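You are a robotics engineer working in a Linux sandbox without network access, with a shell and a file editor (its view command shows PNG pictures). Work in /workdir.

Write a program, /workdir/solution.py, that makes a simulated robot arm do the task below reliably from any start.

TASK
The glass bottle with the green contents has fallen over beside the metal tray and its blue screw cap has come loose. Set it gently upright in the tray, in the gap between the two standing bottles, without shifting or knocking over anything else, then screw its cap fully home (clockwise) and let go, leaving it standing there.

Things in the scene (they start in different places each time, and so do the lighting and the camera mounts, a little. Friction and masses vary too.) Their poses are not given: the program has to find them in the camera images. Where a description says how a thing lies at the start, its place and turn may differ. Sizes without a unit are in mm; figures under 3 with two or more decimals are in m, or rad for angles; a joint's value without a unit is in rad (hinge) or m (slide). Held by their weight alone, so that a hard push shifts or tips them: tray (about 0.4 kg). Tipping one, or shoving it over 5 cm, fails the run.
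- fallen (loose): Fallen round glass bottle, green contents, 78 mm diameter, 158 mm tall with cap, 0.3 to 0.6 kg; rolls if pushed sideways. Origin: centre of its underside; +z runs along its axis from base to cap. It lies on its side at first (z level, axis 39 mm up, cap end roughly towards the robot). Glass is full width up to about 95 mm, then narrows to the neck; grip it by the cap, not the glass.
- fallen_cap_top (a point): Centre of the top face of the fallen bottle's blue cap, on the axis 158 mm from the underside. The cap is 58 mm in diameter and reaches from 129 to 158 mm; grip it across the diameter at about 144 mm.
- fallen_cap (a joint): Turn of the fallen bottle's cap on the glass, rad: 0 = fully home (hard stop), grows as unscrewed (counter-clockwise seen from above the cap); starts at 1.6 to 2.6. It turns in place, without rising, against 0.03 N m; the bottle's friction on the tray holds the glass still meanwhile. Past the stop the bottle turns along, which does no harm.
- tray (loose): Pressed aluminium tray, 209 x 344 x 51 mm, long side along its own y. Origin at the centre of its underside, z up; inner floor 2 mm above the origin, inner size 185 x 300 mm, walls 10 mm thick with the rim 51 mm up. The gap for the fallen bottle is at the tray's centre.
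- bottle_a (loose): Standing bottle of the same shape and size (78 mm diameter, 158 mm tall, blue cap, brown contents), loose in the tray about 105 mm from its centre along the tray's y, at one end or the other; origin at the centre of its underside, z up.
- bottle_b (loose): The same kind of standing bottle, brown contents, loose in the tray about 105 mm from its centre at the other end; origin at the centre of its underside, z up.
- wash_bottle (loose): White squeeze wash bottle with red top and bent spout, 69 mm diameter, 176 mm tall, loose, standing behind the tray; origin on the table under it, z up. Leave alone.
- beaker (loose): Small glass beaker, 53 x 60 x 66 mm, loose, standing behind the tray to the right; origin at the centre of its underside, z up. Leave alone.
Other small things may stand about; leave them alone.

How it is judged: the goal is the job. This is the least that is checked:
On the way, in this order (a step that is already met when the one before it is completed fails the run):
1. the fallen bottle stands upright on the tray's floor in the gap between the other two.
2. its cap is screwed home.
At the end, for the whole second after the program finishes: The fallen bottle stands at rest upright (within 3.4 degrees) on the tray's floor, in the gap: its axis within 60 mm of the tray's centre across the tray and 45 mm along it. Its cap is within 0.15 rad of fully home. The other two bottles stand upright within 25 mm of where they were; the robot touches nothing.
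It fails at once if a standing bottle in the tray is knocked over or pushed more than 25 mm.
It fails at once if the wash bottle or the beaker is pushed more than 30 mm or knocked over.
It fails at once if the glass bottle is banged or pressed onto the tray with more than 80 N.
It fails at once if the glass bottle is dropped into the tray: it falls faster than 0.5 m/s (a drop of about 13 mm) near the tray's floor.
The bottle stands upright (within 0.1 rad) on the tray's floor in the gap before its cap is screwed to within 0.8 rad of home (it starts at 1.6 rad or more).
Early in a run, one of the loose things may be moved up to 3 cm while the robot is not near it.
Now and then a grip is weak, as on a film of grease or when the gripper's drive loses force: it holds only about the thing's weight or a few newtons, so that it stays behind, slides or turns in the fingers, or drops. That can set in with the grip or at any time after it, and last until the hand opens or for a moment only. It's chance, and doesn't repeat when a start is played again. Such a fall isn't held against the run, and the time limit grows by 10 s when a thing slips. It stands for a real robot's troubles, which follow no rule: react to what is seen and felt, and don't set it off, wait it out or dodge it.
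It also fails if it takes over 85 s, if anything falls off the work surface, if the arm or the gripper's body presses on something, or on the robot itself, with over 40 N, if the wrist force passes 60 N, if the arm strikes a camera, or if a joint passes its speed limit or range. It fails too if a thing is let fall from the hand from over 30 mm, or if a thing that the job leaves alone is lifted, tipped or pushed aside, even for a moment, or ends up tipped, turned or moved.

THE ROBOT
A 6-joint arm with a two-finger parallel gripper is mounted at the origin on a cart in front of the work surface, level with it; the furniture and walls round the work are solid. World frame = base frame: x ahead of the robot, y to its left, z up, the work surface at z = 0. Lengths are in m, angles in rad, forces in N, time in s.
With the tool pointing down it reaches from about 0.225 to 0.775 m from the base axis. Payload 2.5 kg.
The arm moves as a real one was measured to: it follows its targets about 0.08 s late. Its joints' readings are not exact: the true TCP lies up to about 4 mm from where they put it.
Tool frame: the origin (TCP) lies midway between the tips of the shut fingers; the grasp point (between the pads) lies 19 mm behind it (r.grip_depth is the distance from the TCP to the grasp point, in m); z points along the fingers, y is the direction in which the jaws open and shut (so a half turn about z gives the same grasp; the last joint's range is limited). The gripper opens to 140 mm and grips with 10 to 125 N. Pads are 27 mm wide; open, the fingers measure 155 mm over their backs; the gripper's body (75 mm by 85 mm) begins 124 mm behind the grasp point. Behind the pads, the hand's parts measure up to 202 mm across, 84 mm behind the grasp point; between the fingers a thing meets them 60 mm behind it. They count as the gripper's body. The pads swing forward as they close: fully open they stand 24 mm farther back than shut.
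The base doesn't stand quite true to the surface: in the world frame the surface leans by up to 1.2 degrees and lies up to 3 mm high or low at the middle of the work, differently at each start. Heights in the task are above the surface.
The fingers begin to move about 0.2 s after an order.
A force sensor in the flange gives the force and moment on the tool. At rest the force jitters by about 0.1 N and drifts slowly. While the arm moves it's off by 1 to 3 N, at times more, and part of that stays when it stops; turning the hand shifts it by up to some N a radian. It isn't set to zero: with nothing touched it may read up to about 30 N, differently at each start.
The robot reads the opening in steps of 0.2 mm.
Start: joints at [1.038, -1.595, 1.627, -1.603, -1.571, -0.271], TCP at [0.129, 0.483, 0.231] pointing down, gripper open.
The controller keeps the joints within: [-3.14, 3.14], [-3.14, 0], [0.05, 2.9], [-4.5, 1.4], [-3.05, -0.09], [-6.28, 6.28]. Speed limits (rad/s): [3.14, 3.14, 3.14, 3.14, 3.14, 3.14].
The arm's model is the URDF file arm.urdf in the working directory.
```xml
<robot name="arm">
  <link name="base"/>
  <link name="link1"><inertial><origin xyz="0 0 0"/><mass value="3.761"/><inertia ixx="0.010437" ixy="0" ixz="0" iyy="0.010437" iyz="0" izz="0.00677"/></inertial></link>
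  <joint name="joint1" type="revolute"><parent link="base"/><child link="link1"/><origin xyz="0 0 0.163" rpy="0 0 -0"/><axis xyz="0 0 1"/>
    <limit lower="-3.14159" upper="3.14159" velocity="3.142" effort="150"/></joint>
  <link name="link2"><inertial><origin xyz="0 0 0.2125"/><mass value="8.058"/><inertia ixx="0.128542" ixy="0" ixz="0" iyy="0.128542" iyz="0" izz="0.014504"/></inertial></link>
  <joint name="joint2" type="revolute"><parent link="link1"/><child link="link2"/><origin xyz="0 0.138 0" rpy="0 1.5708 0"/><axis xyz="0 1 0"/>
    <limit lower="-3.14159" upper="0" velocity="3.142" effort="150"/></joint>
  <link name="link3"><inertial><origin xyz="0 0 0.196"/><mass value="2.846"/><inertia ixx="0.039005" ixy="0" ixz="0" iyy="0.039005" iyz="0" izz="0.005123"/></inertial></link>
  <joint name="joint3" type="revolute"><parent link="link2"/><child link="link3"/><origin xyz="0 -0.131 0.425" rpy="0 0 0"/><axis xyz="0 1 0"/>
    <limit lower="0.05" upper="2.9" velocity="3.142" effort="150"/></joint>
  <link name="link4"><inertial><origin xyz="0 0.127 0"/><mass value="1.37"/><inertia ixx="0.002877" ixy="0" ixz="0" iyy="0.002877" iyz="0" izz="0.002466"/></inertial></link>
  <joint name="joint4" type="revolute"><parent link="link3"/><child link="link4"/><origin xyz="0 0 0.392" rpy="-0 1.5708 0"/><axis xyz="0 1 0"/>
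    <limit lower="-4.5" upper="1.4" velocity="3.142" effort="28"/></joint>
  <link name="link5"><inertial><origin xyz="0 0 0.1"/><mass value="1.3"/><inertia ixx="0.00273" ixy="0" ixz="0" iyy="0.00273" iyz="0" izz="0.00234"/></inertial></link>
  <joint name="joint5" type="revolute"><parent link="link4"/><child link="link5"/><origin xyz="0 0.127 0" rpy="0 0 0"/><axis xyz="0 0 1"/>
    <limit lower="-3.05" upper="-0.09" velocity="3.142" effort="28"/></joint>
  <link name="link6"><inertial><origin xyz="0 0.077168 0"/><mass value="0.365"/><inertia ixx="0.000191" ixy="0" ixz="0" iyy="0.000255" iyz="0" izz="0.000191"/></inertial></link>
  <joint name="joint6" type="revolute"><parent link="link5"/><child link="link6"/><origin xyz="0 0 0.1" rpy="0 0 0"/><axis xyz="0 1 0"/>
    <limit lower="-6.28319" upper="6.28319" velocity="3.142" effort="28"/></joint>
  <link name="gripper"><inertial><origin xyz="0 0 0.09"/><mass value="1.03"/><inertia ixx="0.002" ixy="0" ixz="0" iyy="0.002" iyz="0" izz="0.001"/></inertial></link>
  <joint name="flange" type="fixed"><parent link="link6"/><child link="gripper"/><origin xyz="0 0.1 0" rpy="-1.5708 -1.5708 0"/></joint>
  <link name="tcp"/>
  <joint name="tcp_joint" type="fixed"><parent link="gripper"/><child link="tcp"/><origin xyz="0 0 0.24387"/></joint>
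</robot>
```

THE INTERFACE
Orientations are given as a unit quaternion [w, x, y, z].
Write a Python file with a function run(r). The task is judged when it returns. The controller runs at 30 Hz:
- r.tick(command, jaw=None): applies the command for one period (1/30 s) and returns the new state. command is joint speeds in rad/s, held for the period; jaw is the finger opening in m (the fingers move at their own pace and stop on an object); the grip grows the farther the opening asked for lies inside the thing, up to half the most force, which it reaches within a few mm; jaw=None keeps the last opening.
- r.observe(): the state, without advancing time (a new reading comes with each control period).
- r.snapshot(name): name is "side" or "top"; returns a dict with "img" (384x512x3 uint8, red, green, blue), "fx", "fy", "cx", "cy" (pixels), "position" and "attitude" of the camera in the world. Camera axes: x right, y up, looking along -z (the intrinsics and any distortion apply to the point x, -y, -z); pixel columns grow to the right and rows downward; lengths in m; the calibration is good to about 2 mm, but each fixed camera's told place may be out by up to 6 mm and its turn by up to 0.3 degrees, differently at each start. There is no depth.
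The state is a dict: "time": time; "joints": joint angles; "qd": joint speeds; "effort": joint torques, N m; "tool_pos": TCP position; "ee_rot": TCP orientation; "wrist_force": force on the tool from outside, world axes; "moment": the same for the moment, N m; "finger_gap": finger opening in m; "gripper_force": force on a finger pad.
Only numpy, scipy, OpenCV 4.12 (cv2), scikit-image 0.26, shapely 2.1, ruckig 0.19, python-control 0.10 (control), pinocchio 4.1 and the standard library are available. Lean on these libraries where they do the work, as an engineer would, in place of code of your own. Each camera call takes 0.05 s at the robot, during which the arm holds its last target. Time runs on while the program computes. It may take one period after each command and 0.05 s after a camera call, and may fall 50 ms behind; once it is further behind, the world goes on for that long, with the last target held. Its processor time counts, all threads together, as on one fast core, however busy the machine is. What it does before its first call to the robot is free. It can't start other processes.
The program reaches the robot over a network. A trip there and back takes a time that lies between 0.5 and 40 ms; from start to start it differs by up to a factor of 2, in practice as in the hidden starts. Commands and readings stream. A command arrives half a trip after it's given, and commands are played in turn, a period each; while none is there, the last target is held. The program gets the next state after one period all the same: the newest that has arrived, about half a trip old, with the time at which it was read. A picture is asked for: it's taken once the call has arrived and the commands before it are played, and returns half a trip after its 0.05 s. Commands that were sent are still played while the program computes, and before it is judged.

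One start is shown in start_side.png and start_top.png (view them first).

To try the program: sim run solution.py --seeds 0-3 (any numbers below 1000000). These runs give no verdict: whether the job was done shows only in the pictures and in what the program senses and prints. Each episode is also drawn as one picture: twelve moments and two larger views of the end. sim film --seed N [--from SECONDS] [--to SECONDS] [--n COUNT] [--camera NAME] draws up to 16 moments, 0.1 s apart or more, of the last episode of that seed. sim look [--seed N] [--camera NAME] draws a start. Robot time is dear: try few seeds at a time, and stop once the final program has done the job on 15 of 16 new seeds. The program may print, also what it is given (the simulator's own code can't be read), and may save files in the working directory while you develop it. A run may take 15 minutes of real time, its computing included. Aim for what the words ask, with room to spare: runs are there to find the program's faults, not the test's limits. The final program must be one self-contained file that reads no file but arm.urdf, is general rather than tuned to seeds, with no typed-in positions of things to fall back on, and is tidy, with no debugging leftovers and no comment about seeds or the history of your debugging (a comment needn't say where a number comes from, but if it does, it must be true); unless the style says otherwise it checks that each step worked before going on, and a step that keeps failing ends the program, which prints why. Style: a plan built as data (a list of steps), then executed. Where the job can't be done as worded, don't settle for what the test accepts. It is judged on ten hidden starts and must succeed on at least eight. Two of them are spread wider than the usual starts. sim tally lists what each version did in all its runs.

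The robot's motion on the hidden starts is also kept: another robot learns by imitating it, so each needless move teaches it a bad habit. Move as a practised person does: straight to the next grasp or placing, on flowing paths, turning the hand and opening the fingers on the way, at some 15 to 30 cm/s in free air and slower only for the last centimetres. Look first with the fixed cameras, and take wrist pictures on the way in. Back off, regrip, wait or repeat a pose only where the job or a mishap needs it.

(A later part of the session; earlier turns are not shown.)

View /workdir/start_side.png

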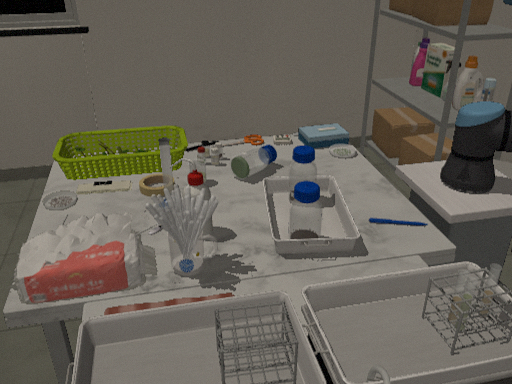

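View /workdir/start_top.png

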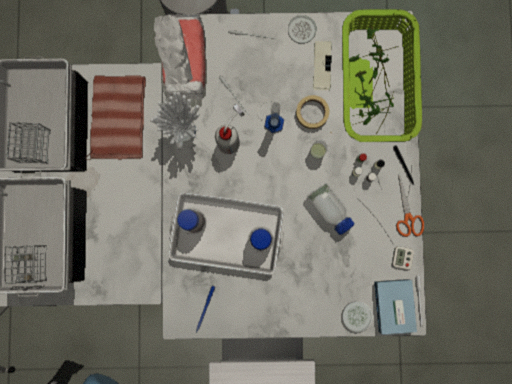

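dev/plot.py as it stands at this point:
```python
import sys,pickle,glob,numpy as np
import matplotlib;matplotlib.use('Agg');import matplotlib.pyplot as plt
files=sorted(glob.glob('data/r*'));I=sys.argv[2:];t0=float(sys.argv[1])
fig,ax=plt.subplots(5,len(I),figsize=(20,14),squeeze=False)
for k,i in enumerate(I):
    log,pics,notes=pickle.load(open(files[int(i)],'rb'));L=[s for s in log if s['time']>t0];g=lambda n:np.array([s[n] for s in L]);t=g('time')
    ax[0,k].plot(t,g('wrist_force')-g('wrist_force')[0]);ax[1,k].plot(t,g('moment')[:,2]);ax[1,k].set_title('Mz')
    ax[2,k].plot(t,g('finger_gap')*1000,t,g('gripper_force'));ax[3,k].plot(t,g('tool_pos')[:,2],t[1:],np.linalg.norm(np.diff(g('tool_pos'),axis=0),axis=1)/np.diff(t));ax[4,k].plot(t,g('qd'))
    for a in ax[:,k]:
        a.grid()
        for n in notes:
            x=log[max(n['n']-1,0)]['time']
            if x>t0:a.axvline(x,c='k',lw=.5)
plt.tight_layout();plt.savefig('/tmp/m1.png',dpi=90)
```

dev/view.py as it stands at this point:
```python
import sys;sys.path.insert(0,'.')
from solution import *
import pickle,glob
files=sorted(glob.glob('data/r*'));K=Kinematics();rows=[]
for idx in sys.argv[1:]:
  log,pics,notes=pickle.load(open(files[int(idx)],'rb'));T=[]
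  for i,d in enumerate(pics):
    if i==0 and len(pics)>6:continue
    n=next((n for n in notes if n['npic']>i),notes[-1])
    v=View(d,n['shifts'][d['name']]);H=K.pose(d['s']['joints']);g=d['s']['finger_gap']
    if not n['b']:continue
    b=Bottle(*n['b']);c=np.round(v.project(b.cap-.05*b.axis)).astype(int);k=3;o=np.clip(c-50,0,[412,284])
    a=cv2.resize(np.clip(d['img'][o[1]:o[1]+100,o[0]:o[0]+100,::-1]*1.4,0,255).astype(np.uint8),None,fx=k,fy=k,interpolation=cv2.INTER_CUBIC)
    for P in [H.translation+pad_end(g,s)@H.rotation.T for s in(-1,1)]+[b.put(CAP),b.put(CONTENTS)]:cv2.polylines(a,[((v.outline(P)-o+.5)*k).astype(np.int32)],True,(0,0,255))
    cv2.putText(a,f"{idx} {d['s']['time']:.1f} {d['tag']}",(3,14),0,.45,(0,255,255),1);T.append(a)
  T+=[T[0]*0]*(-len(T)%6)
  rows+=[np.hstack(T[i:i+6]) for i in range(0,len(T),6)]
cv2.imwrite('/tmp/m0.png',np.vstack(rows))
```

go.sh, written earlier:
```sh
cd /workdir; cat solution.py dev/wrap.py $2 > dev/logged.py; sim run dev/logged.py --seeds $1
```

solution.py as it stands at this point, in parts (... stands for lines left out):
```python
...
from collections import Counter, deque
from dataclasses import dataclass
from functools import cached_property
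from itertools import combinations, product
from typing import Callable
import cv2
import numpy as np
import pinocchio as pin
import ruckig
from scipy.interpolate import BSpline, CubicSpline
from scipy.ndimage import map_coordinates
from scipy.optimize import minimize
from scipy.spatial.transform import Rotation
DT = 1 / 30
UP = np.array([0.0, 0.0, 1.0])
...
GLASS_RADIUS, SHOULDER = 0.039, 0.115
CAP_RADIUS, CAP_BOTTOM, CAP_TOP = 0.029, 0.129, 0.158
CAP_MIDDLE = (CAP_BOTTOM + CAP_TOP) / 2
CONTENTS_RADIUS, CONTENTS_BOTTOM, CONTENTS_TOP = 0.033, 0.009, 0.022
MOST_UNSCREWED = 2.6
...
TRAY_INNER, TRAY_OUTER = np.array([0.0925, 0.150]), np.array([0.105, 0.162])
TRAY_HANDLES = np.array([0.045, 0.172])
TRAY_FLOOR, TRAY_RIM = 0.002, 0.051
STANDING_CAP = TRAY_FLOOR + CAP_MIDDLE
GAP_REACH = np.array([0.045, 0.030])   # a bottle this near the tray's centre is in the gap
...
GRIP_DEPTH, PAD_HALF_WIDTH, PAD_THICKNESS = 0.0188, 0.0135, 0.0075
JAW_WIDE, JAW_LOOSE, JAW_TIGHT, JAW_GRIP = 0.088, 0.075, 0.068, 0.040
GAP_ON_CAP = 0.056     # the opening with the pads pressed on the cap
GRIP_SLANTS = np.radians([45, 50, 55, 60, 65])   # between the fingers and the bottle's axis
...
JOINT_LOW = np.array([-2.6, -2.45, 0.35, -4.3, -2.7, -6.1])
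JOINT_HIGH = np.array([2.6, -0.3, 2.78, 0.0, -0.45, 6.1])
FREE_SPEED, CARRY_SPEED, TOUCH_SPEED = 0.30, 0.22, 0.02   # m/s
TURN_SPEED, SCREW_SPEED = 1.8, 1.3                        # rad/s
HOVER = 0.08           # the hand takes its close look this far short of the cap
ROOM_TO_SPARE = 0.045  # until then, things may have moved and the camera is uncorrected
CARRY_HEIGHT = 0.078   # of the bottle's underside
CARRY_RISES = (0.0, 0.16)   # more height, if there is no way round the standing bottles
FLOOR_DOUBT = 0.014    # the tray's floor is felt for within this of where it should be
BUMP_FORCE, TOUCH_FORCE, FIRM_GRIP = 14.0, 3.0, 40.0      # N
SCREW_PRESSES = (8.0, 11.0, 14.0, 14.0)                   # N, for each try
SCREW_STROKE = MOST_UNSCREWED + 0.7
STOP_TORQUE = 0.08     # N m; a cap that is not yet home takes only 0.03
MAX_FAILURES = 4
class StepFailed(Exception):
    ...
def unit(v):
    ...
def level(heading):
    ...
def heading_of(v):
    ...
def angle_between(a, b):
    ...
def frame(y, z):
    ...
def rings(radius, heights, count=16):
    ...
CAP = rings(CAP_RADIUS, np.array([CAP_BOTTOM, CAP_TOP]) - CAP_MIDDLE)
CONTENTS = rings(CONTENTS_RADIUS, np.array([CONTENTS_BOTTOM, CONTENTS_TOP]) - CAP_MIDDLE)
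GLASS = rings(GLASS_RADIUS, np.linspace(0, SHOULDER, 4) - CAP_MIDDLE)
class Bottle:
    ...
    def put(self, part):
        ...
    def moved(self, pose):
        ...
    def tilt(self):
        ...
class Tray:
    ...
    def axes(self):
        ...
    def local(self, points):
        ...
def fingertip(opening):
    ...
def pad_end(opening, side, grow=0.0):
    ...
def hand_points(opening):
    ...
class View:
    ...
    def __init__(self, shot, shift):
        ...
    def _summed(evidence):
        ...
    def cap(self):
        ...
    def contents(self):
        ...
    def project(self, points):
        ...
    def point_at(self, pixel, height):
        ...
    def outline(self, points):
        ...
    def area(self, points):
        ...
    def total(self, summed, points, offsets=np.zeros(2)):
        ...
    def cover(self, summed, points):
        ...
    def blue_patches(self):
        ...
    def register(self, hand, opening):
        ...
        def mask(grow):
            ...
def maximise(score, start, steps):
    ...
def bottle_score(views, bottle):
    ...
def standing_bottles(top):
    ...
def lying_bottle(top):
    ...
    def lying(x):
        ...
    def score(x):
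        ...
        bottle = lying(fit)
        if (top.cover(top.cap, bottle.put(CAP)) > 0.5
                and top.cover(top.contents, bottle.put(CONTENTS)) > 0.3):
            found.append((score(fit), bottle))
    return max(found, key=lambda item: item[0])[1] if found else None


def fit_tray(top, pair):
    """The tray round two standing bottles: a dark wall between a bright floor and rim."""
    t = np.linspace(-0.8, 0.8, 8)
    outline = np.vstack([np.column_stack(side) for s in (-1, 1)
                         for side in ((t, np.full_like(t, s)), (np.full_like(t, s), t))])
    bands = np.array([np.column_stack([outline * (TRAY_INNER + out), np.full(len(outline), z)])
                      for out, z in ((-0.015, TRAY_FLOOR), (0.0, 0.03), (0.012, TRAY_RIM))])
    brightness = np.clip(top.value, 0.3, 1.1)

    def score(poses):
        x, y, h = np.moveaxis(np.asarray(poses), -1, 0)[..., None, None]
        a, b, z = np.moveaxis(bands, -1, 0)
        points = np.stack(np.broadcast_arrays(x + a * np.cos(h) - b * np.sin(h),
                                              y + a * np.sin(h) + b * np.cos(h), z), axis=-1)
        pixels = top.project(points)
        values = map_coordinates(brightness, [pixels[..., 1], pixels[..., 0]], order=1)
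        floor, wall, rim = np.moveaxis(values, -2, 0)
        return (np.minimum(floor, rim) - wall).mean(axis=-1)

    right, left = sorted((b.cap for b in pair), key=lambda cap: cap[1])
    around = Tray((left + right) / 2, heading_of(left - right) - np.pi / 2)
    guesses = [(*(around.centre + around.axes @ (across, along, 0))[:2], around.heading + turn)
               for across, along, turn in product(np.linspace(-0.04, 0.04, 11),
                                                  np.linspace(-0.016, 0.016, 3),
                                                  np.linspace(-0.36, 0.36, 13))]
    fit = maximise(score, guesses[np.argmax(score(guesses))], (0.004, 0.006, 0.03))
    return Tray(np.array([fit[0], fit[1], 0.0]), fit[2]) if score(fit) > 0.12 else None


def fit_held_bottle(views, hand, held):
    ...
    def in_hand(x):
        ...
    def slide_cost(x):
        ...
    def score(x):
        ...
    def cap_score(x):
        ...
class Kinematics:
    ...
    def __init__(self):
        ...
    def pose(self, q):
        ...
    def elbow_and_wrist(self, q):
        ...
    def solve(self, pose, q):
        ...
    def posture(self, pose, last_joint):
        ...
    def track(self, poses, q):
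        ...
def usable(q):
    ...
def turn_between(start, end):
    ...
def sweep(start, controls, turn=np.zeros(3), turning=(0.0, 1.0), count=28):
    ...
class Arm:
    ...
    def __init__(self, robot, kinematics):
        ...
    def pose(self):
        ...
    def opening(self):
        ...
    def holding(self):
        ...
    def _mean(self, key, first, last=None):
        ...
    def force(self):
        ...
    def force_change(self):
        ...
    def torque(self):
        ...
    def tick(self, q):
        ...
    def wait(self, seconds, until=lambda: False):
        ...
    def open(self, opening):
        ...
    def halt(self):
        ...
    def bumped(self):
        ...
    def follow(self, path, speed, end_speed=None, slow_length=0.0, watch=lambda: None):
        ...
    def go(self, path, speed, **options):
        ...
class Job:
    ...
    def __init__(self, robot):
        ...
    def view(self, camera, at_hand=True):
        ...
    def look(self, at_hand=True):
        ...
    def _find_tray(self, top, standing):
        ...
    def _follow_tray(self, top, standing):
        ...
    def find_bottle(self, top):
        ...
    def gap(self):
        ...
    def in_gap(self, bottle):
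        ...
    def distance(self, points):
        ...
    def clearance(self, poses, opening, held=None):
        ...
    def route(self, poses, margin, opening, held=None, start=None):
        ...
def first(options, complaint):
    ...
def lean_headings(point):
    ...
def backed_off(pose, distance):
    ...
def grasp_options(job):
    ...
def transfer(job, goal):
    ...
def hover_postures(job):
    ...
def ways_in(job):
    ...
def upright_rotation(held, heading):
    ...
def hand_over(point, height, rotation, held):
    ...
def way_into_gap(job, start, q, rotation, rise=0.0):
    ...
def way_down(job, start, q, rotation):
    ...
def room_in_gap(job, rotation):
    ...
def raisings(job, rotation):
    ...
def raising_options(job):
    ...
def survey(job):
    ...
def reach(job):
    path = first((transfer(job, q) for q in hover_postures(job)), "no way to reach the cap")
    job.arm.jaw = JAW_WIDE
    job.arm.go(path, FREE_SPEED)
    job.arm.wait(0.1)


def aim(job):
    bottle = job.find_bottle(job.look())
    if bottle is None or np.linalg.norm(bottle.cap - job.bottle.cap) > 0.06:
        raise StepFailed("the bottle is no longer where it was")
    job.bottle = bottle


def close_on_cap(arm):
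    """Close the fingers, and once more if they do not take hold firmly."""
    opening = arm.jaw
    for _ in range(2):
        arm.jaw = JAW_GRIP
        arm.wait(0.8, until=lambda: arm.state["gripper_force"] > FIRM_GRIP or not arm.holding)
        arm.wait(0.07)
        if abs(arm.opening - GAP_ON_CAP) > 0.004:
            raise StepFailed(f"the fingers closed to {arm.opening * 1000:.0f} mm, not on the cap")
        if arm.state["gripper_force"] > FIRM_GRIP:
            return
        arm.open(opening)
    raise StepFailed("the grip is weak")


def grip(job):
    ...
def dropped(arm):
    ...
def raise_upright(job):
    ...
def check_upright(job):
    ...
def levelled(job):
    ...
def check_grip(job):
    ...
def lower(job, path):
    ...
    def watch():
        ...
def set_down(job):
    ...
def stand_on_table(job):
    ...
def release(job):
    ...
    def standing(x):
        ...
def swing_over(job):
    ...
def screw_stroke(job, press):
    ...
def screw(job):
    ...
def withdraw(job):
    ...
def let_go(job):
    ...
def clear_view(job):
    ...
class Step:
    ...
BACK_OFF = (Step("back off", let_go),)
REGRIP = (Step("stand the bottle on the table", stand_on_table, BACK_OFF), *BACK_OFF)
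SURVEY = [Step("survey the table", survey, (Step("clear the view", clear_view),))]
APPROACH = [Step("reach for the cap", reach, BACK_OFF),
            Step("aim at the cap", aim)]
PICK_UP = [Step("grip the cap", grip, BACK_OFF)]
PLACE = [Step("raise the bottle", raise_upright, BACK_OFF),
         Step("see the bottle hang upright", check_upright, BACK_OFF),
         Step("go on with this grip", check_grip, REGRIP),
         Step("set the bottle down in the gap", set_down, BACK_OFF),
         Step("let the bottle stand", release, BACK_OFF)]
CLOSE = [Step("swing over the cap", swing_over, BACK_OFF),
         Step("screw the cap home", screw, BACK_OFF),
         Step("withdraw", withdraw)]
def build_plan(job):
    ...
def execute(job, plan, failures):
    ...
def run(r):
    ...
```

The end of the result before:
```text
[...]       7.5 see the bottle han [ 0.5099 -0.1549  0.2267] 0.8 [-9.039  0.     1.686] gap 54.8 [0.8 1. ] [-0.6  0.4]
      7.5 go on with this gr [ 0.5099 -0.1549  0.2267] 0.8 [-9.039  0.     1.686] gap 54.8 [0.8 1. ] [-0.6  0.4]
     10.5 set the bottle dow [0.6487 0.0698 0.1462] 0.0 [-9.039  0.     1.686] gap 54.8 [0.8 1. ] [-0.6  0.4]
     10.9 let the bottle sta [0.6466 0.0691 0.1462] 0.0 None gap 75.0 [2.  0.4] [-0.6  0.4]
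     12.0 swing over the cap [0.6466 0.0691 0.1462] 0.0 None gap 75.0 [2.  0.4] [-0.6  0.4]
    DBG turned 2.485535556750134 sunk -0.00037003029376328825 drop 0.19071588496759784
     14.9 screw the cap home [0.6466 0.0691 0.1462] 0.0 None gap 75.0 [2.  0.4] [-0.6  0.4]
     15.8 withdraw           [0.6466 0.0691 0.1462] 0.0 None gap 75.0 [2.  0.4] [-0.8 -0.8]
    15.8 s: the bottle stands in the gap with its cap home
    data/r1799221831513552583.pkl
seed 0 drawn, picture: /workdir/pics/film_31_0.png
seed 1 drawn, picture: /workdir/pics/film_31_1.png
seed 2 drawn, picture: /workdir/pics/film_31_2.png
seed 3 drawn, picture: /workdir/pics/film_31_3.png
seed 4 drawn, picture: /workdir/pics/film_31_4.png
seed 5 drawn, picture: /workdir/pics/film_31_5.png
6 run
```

```bash
cd /workdir; python dev/plot.py 9.5 -6 -5 -4 -3 -2 -1; sim film --seed 3 --from 5 --to 13 --n 16 --camera side; sim tally | tail -3
```

View /tmp/m1.png

View /workdir/pics/film_31_3.png

```text
picture: /workdir/pics/part_0_3.png
version 5, dev/logged.py: 3 runs, on seeds 9-11; peak wrist force 13 N, highest fall 0 mm, largest shift of a thing to be left alone 0 mm
version 6, dev/logged.py: 6 runs, on seeds 0-5; peak wrist force 13 N, highest fall 0 mm, largest shift of a thing to be left alone 0 mm
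The program as it stands hasn't run.
```

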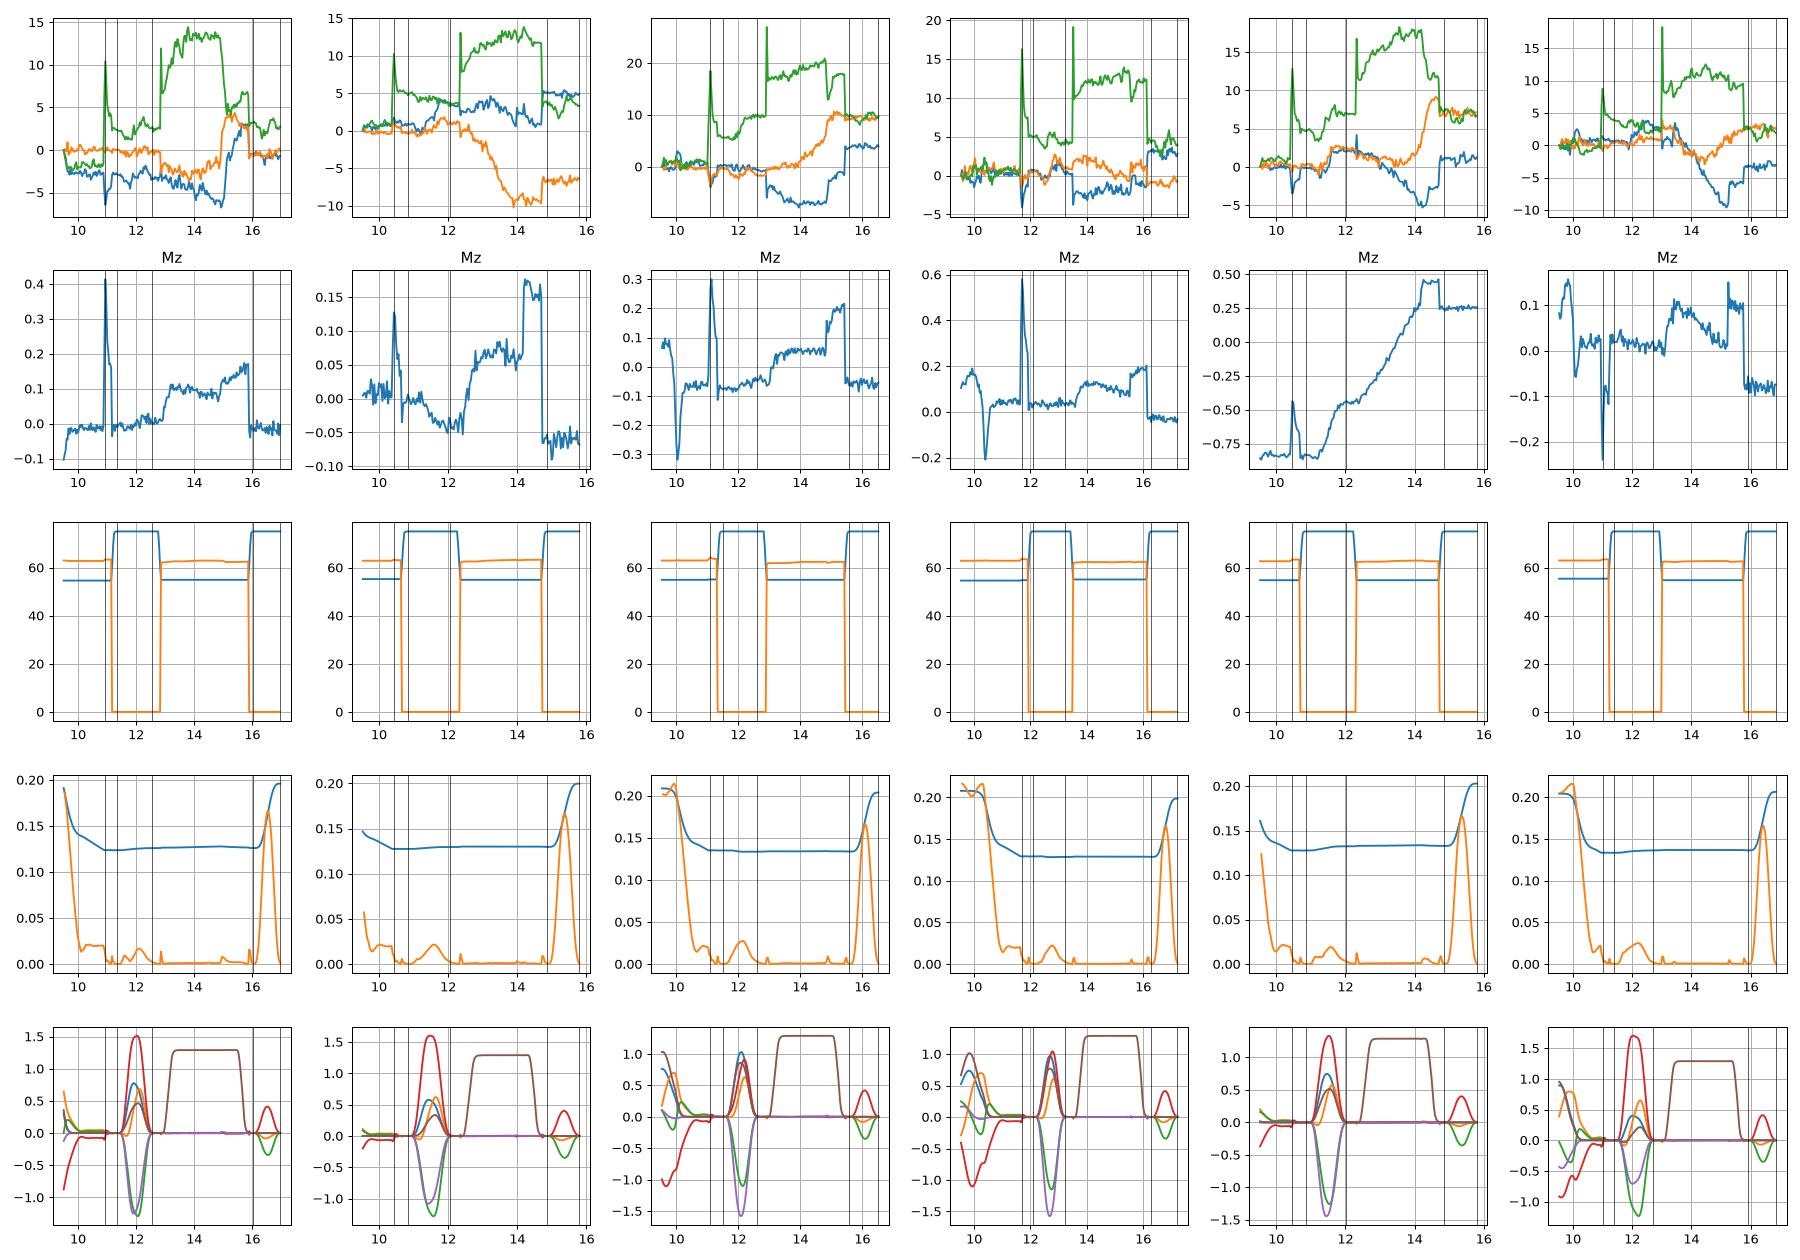

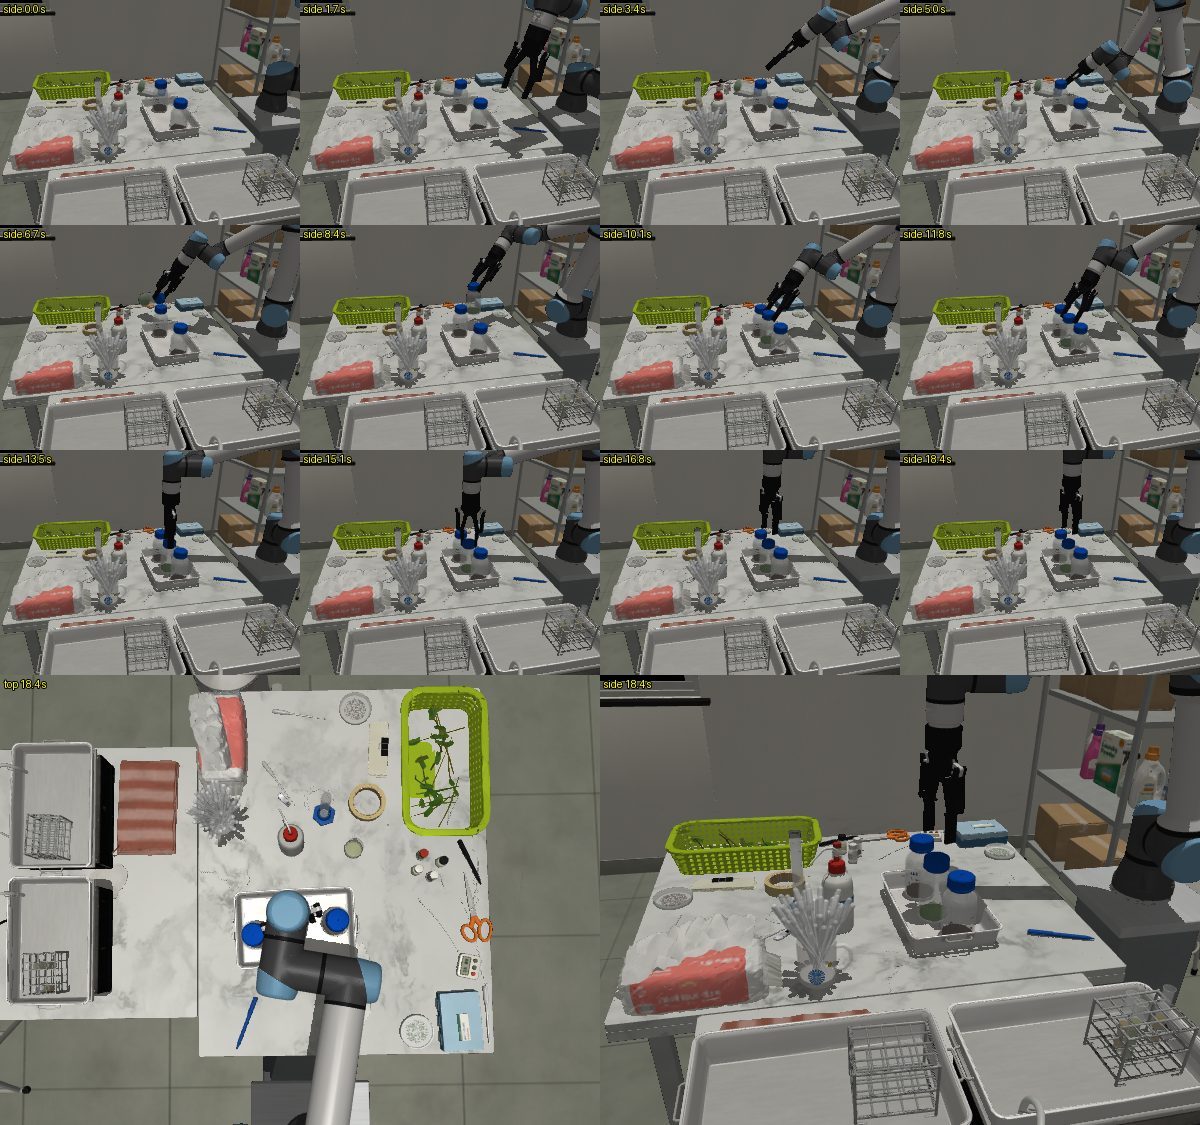

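```bash
cd /workdir; python - <<'E'
s=open('solution.py').read()
def rep(a,b):
    global s
    assert a in s,a
    s=s.replace(a,b)
def between(a,b,new):
    global s
    i=s.index(a);j=s.index(b,i);s=s[:i]+new+s[j:]
rep("def fit_tray(",'''def fit_height(top, side, bottle):
    """Slide the bottle along the top camera's line of sight to where the side camera sees it."""
    def raised(dz):
        return Bottle(top.point_at(top.project(bottle.cap), bottle.cap[2] + dz), bottle.axis)

    return raised(max(np.linspace(-0.01, 0.01, 21),
                      key=lambda dz: bottle_score([side], raised(dz)) - (dz / 0.005)**2))


def fit_tray(''')
between("def aim(job)","def close_on_cap",'''def aim(job):
    """Look again, now that the fingers are beside the cap to correct the cameras by."""
    top, side = job.look(), job.view("side")
    bottle = job.find_bottle(top)
    if bottle is None or np.linalg.norm(bottle.cap - job.bottle.cap) > 0.06:
        raise StepFailed("the bottle is no longer where it was")
    job.bottle = fit_height(top, side, bottle) if top.registered and side.registered else bottle


''')
open('solution.py','w').write(s)
E
echo "SCREW_STROKE=0.9" > dev/h_short.py; bash dev/go.sh 3-5 dev/h_short.py | grep -v "^seed.*drawn\|survey\|reach\|raise\|go on\|grip the"; python dev/plot.py 11.5 -3 -2 -1; python dev/view.py -3 -2 -1
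```

View /tmp/m1.png

View /tmp/m0.png

```text
seed 3: ran (19.79 s)
  peaks (forces smoothed over 0.04 s; joint_speed as a share of its limit): {'wrist_N': 13.72, 'joint_speed': 0.51}
  printed:
      4.0 aim at the cap     [ 0.5521 -0.2313  0.039 ] 90.0 None gap 88.0 [2.6 0.8] [0. 0.]
      7.7 see the bottle han [ 0.5337 -0.1844  0.224 ] 0.5 [-6.6362  0.      3.0705] gap 54.6 [3.2 0.2] [ 0.4 -2.2]
     10.9 set the bottle dow [0.5655 0.0345 0.1394] 0.0 [-6.6362  0.      3.0705] gap 54.6 [3.2 0.2] [ 0.4 -2.2]
     11.3 let the bottle sta [0.565  0.0368 0.1394] 0.0 None gap 75.0 [3.8 0.6] [ 0.4 -2.2]
     12.5 swing over the cap [0.565  0.0368 0.1394] 0.0 None gap 75.0 [3.8 0.6] [ 0.4 -2.2]
    DBG turned 0.9 sunk -7.774992083677392e-05 drop 0.029643503358180064
    DBG turned 0.9 sunk 0.00018784162364613555 drop 0.039993607238144886
    DBG turned 0.9 sunk 0.0016232806843919083 drop 0.20364837190748164
     17.4 screw the cap home [0.565  0.0368 0.1394] 0.0 None gap 75.0 [3.8 0.6] [ 0.4 -2.2]
     18.3 withdraw           [0.565  0.0368 0.1394] 0.0 None gap 75.0 [3.8 0.6] [-0.2 -2. ]
    18.3 s: the bottle stands in the gap with its cap home
    data/r1799221992325066699.pkl
seed 4: ran (20.12 s)
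  peaks (forces smoothed over 0.04 s; joint_speed as a share of its limit): {'wrist_N': 15.84, 'joint_speed': 0.57}
  printed:
      4.0 aim at the cap     [ 0.4436 -0.2752  0.047 ] 90.0 None gap 88.0 [-0.4  3.6] [-1.2  0.6]
      8.1 see the bottle han [ 0.4445 -0.2244  0.224 ] 0.9 [-4.5381  0.      0.9353] gap 55.1 [0.  3.4] [-1.8  1. ]
     11.1 set the bottle dow [0.5811 0.0404 0.148 ] 0.0 [-4.5381  0.      0.9353] gap 55.1 [0.  3.4] [-1.8  1. ]
     11.5 let the bottle sta [0.5824 0.0377 0.148 ] 0.0 None gap 75.0 [0.4 2.2] [-1.8  1. ]
     12.8 swing over the cap [0.5824 0.0377 0.148 ] 0.0 None gap 75.0 [0.4 2.2] [-1.8  1. ]
    DBG turned 0.9 sunk 0.00017279495265063848 drop 0.03303263557330649
    DBG turned 0.9 sunk 0.0004169320284811782 drop 0.01982428350112219
    DBG turned 0.9 sunk 0.0008335176689421308 drop 0.25445709448296994
     17.7 screw the cap home [0.5824 0.0377 0.148 ] 0.0 None gap 75.0 [0.4 2.2] [-1.8  1. ]
     18.7 withdraw           [0.5824 0.0377 0.148 ] 0.0 None gap 75.0 [0.4 2.2] [-2.2  0.2]
    18.7 s: the bottle stands in the gap with its cap home
    data/r1799222000973900358.pkl
seed 5: ran (29.96 s, 0.06 s of it while the program computed)
  peaks (forces smoothed over 0.04 s; joint_speed as a share of its limit): {'wrist_N': 15.36, 'joint_speed': 0.53}
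  printed:
      3.9 aim at the cap     [ 0.5078 -0.2102  0.039 ] 90.0 None gap 88.0 [0.4 1.4] [0. 0.]
      7.5 see the bottle han [ 0.5099 -0.1549  0.2267] 0.8 [-9.039  0.     1.686] gap 54.8 [0.8 1. ] [-0.6  0.4]
     10.5 set the bottle dow [0.6487 0.0698 0.1462] 0.0 [-9.039  0.     1.686] gap 54.8 [0.8 1. ] [-0.6  0.4]
     10.9 let the bottle sta [0.6464 0.0688 0.1462] 0.0 None gap 75.0 [2.  0.4] [-0.6  0.4]
     12.0 swing over the cap [0.6464 0.0688 0.1462] 0.0 None gap 75.0 [2.  0.4] [-0.6  0.4]
    DBG turned 0.9 sunk 0.0003516395130308633 drop 0.027430755914910038
    DBG turned 0.9 sunk 0.0006740550397517688 drop 0.03594414727931461
    DBG turned 0.9 sunk 0.0011170816006458393 drop 0.27318370861898095
     16.9 screw the cap home [0.6464 0.0688 0.1462] 0.0 None gap 75.0 [2.  0.4] [-0.6  0.4]
     17.0 withdraw           [0.6464 0.0688 0.1462] 0.0 None gap 75.0 [2.  0.4] [-0.6  0.4]
    17.0 s: could not withdraw: the hand ran into something
    17.1 s: could not clear the view: the hand ran into something
    17.1 s: could not clear the view: the hand ran into something
     24.4 aim at the cap     [0.649  0.0686 0.1435] 0.0 None gap 88.0 [1.6 0.8] [-1.  -0.4]
     25.9 swing over the cap [0.649  0.0686 0.1435] 0.0 None gap 75.0 [1.6 0.8] [-1.  -0.4]
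    DBG turned 0.9 sunk 0.00032013542954903516 drop 0.2217983363958351
     27.6 screw the cap home [0.649  0.0686 0.1435] 0.0 None gap 75.0 [1.6 0.8] [-1.  -0.4]
     28.5 withdraw           [0.649  0.0686 0.1435] 0.0 None gap 75.0 [1.6 0.8] [-1.  0.]
    28.5 s: the bottle stands in the gap with its cap home
    data/r1799222020500739796.pkl
3 run
```

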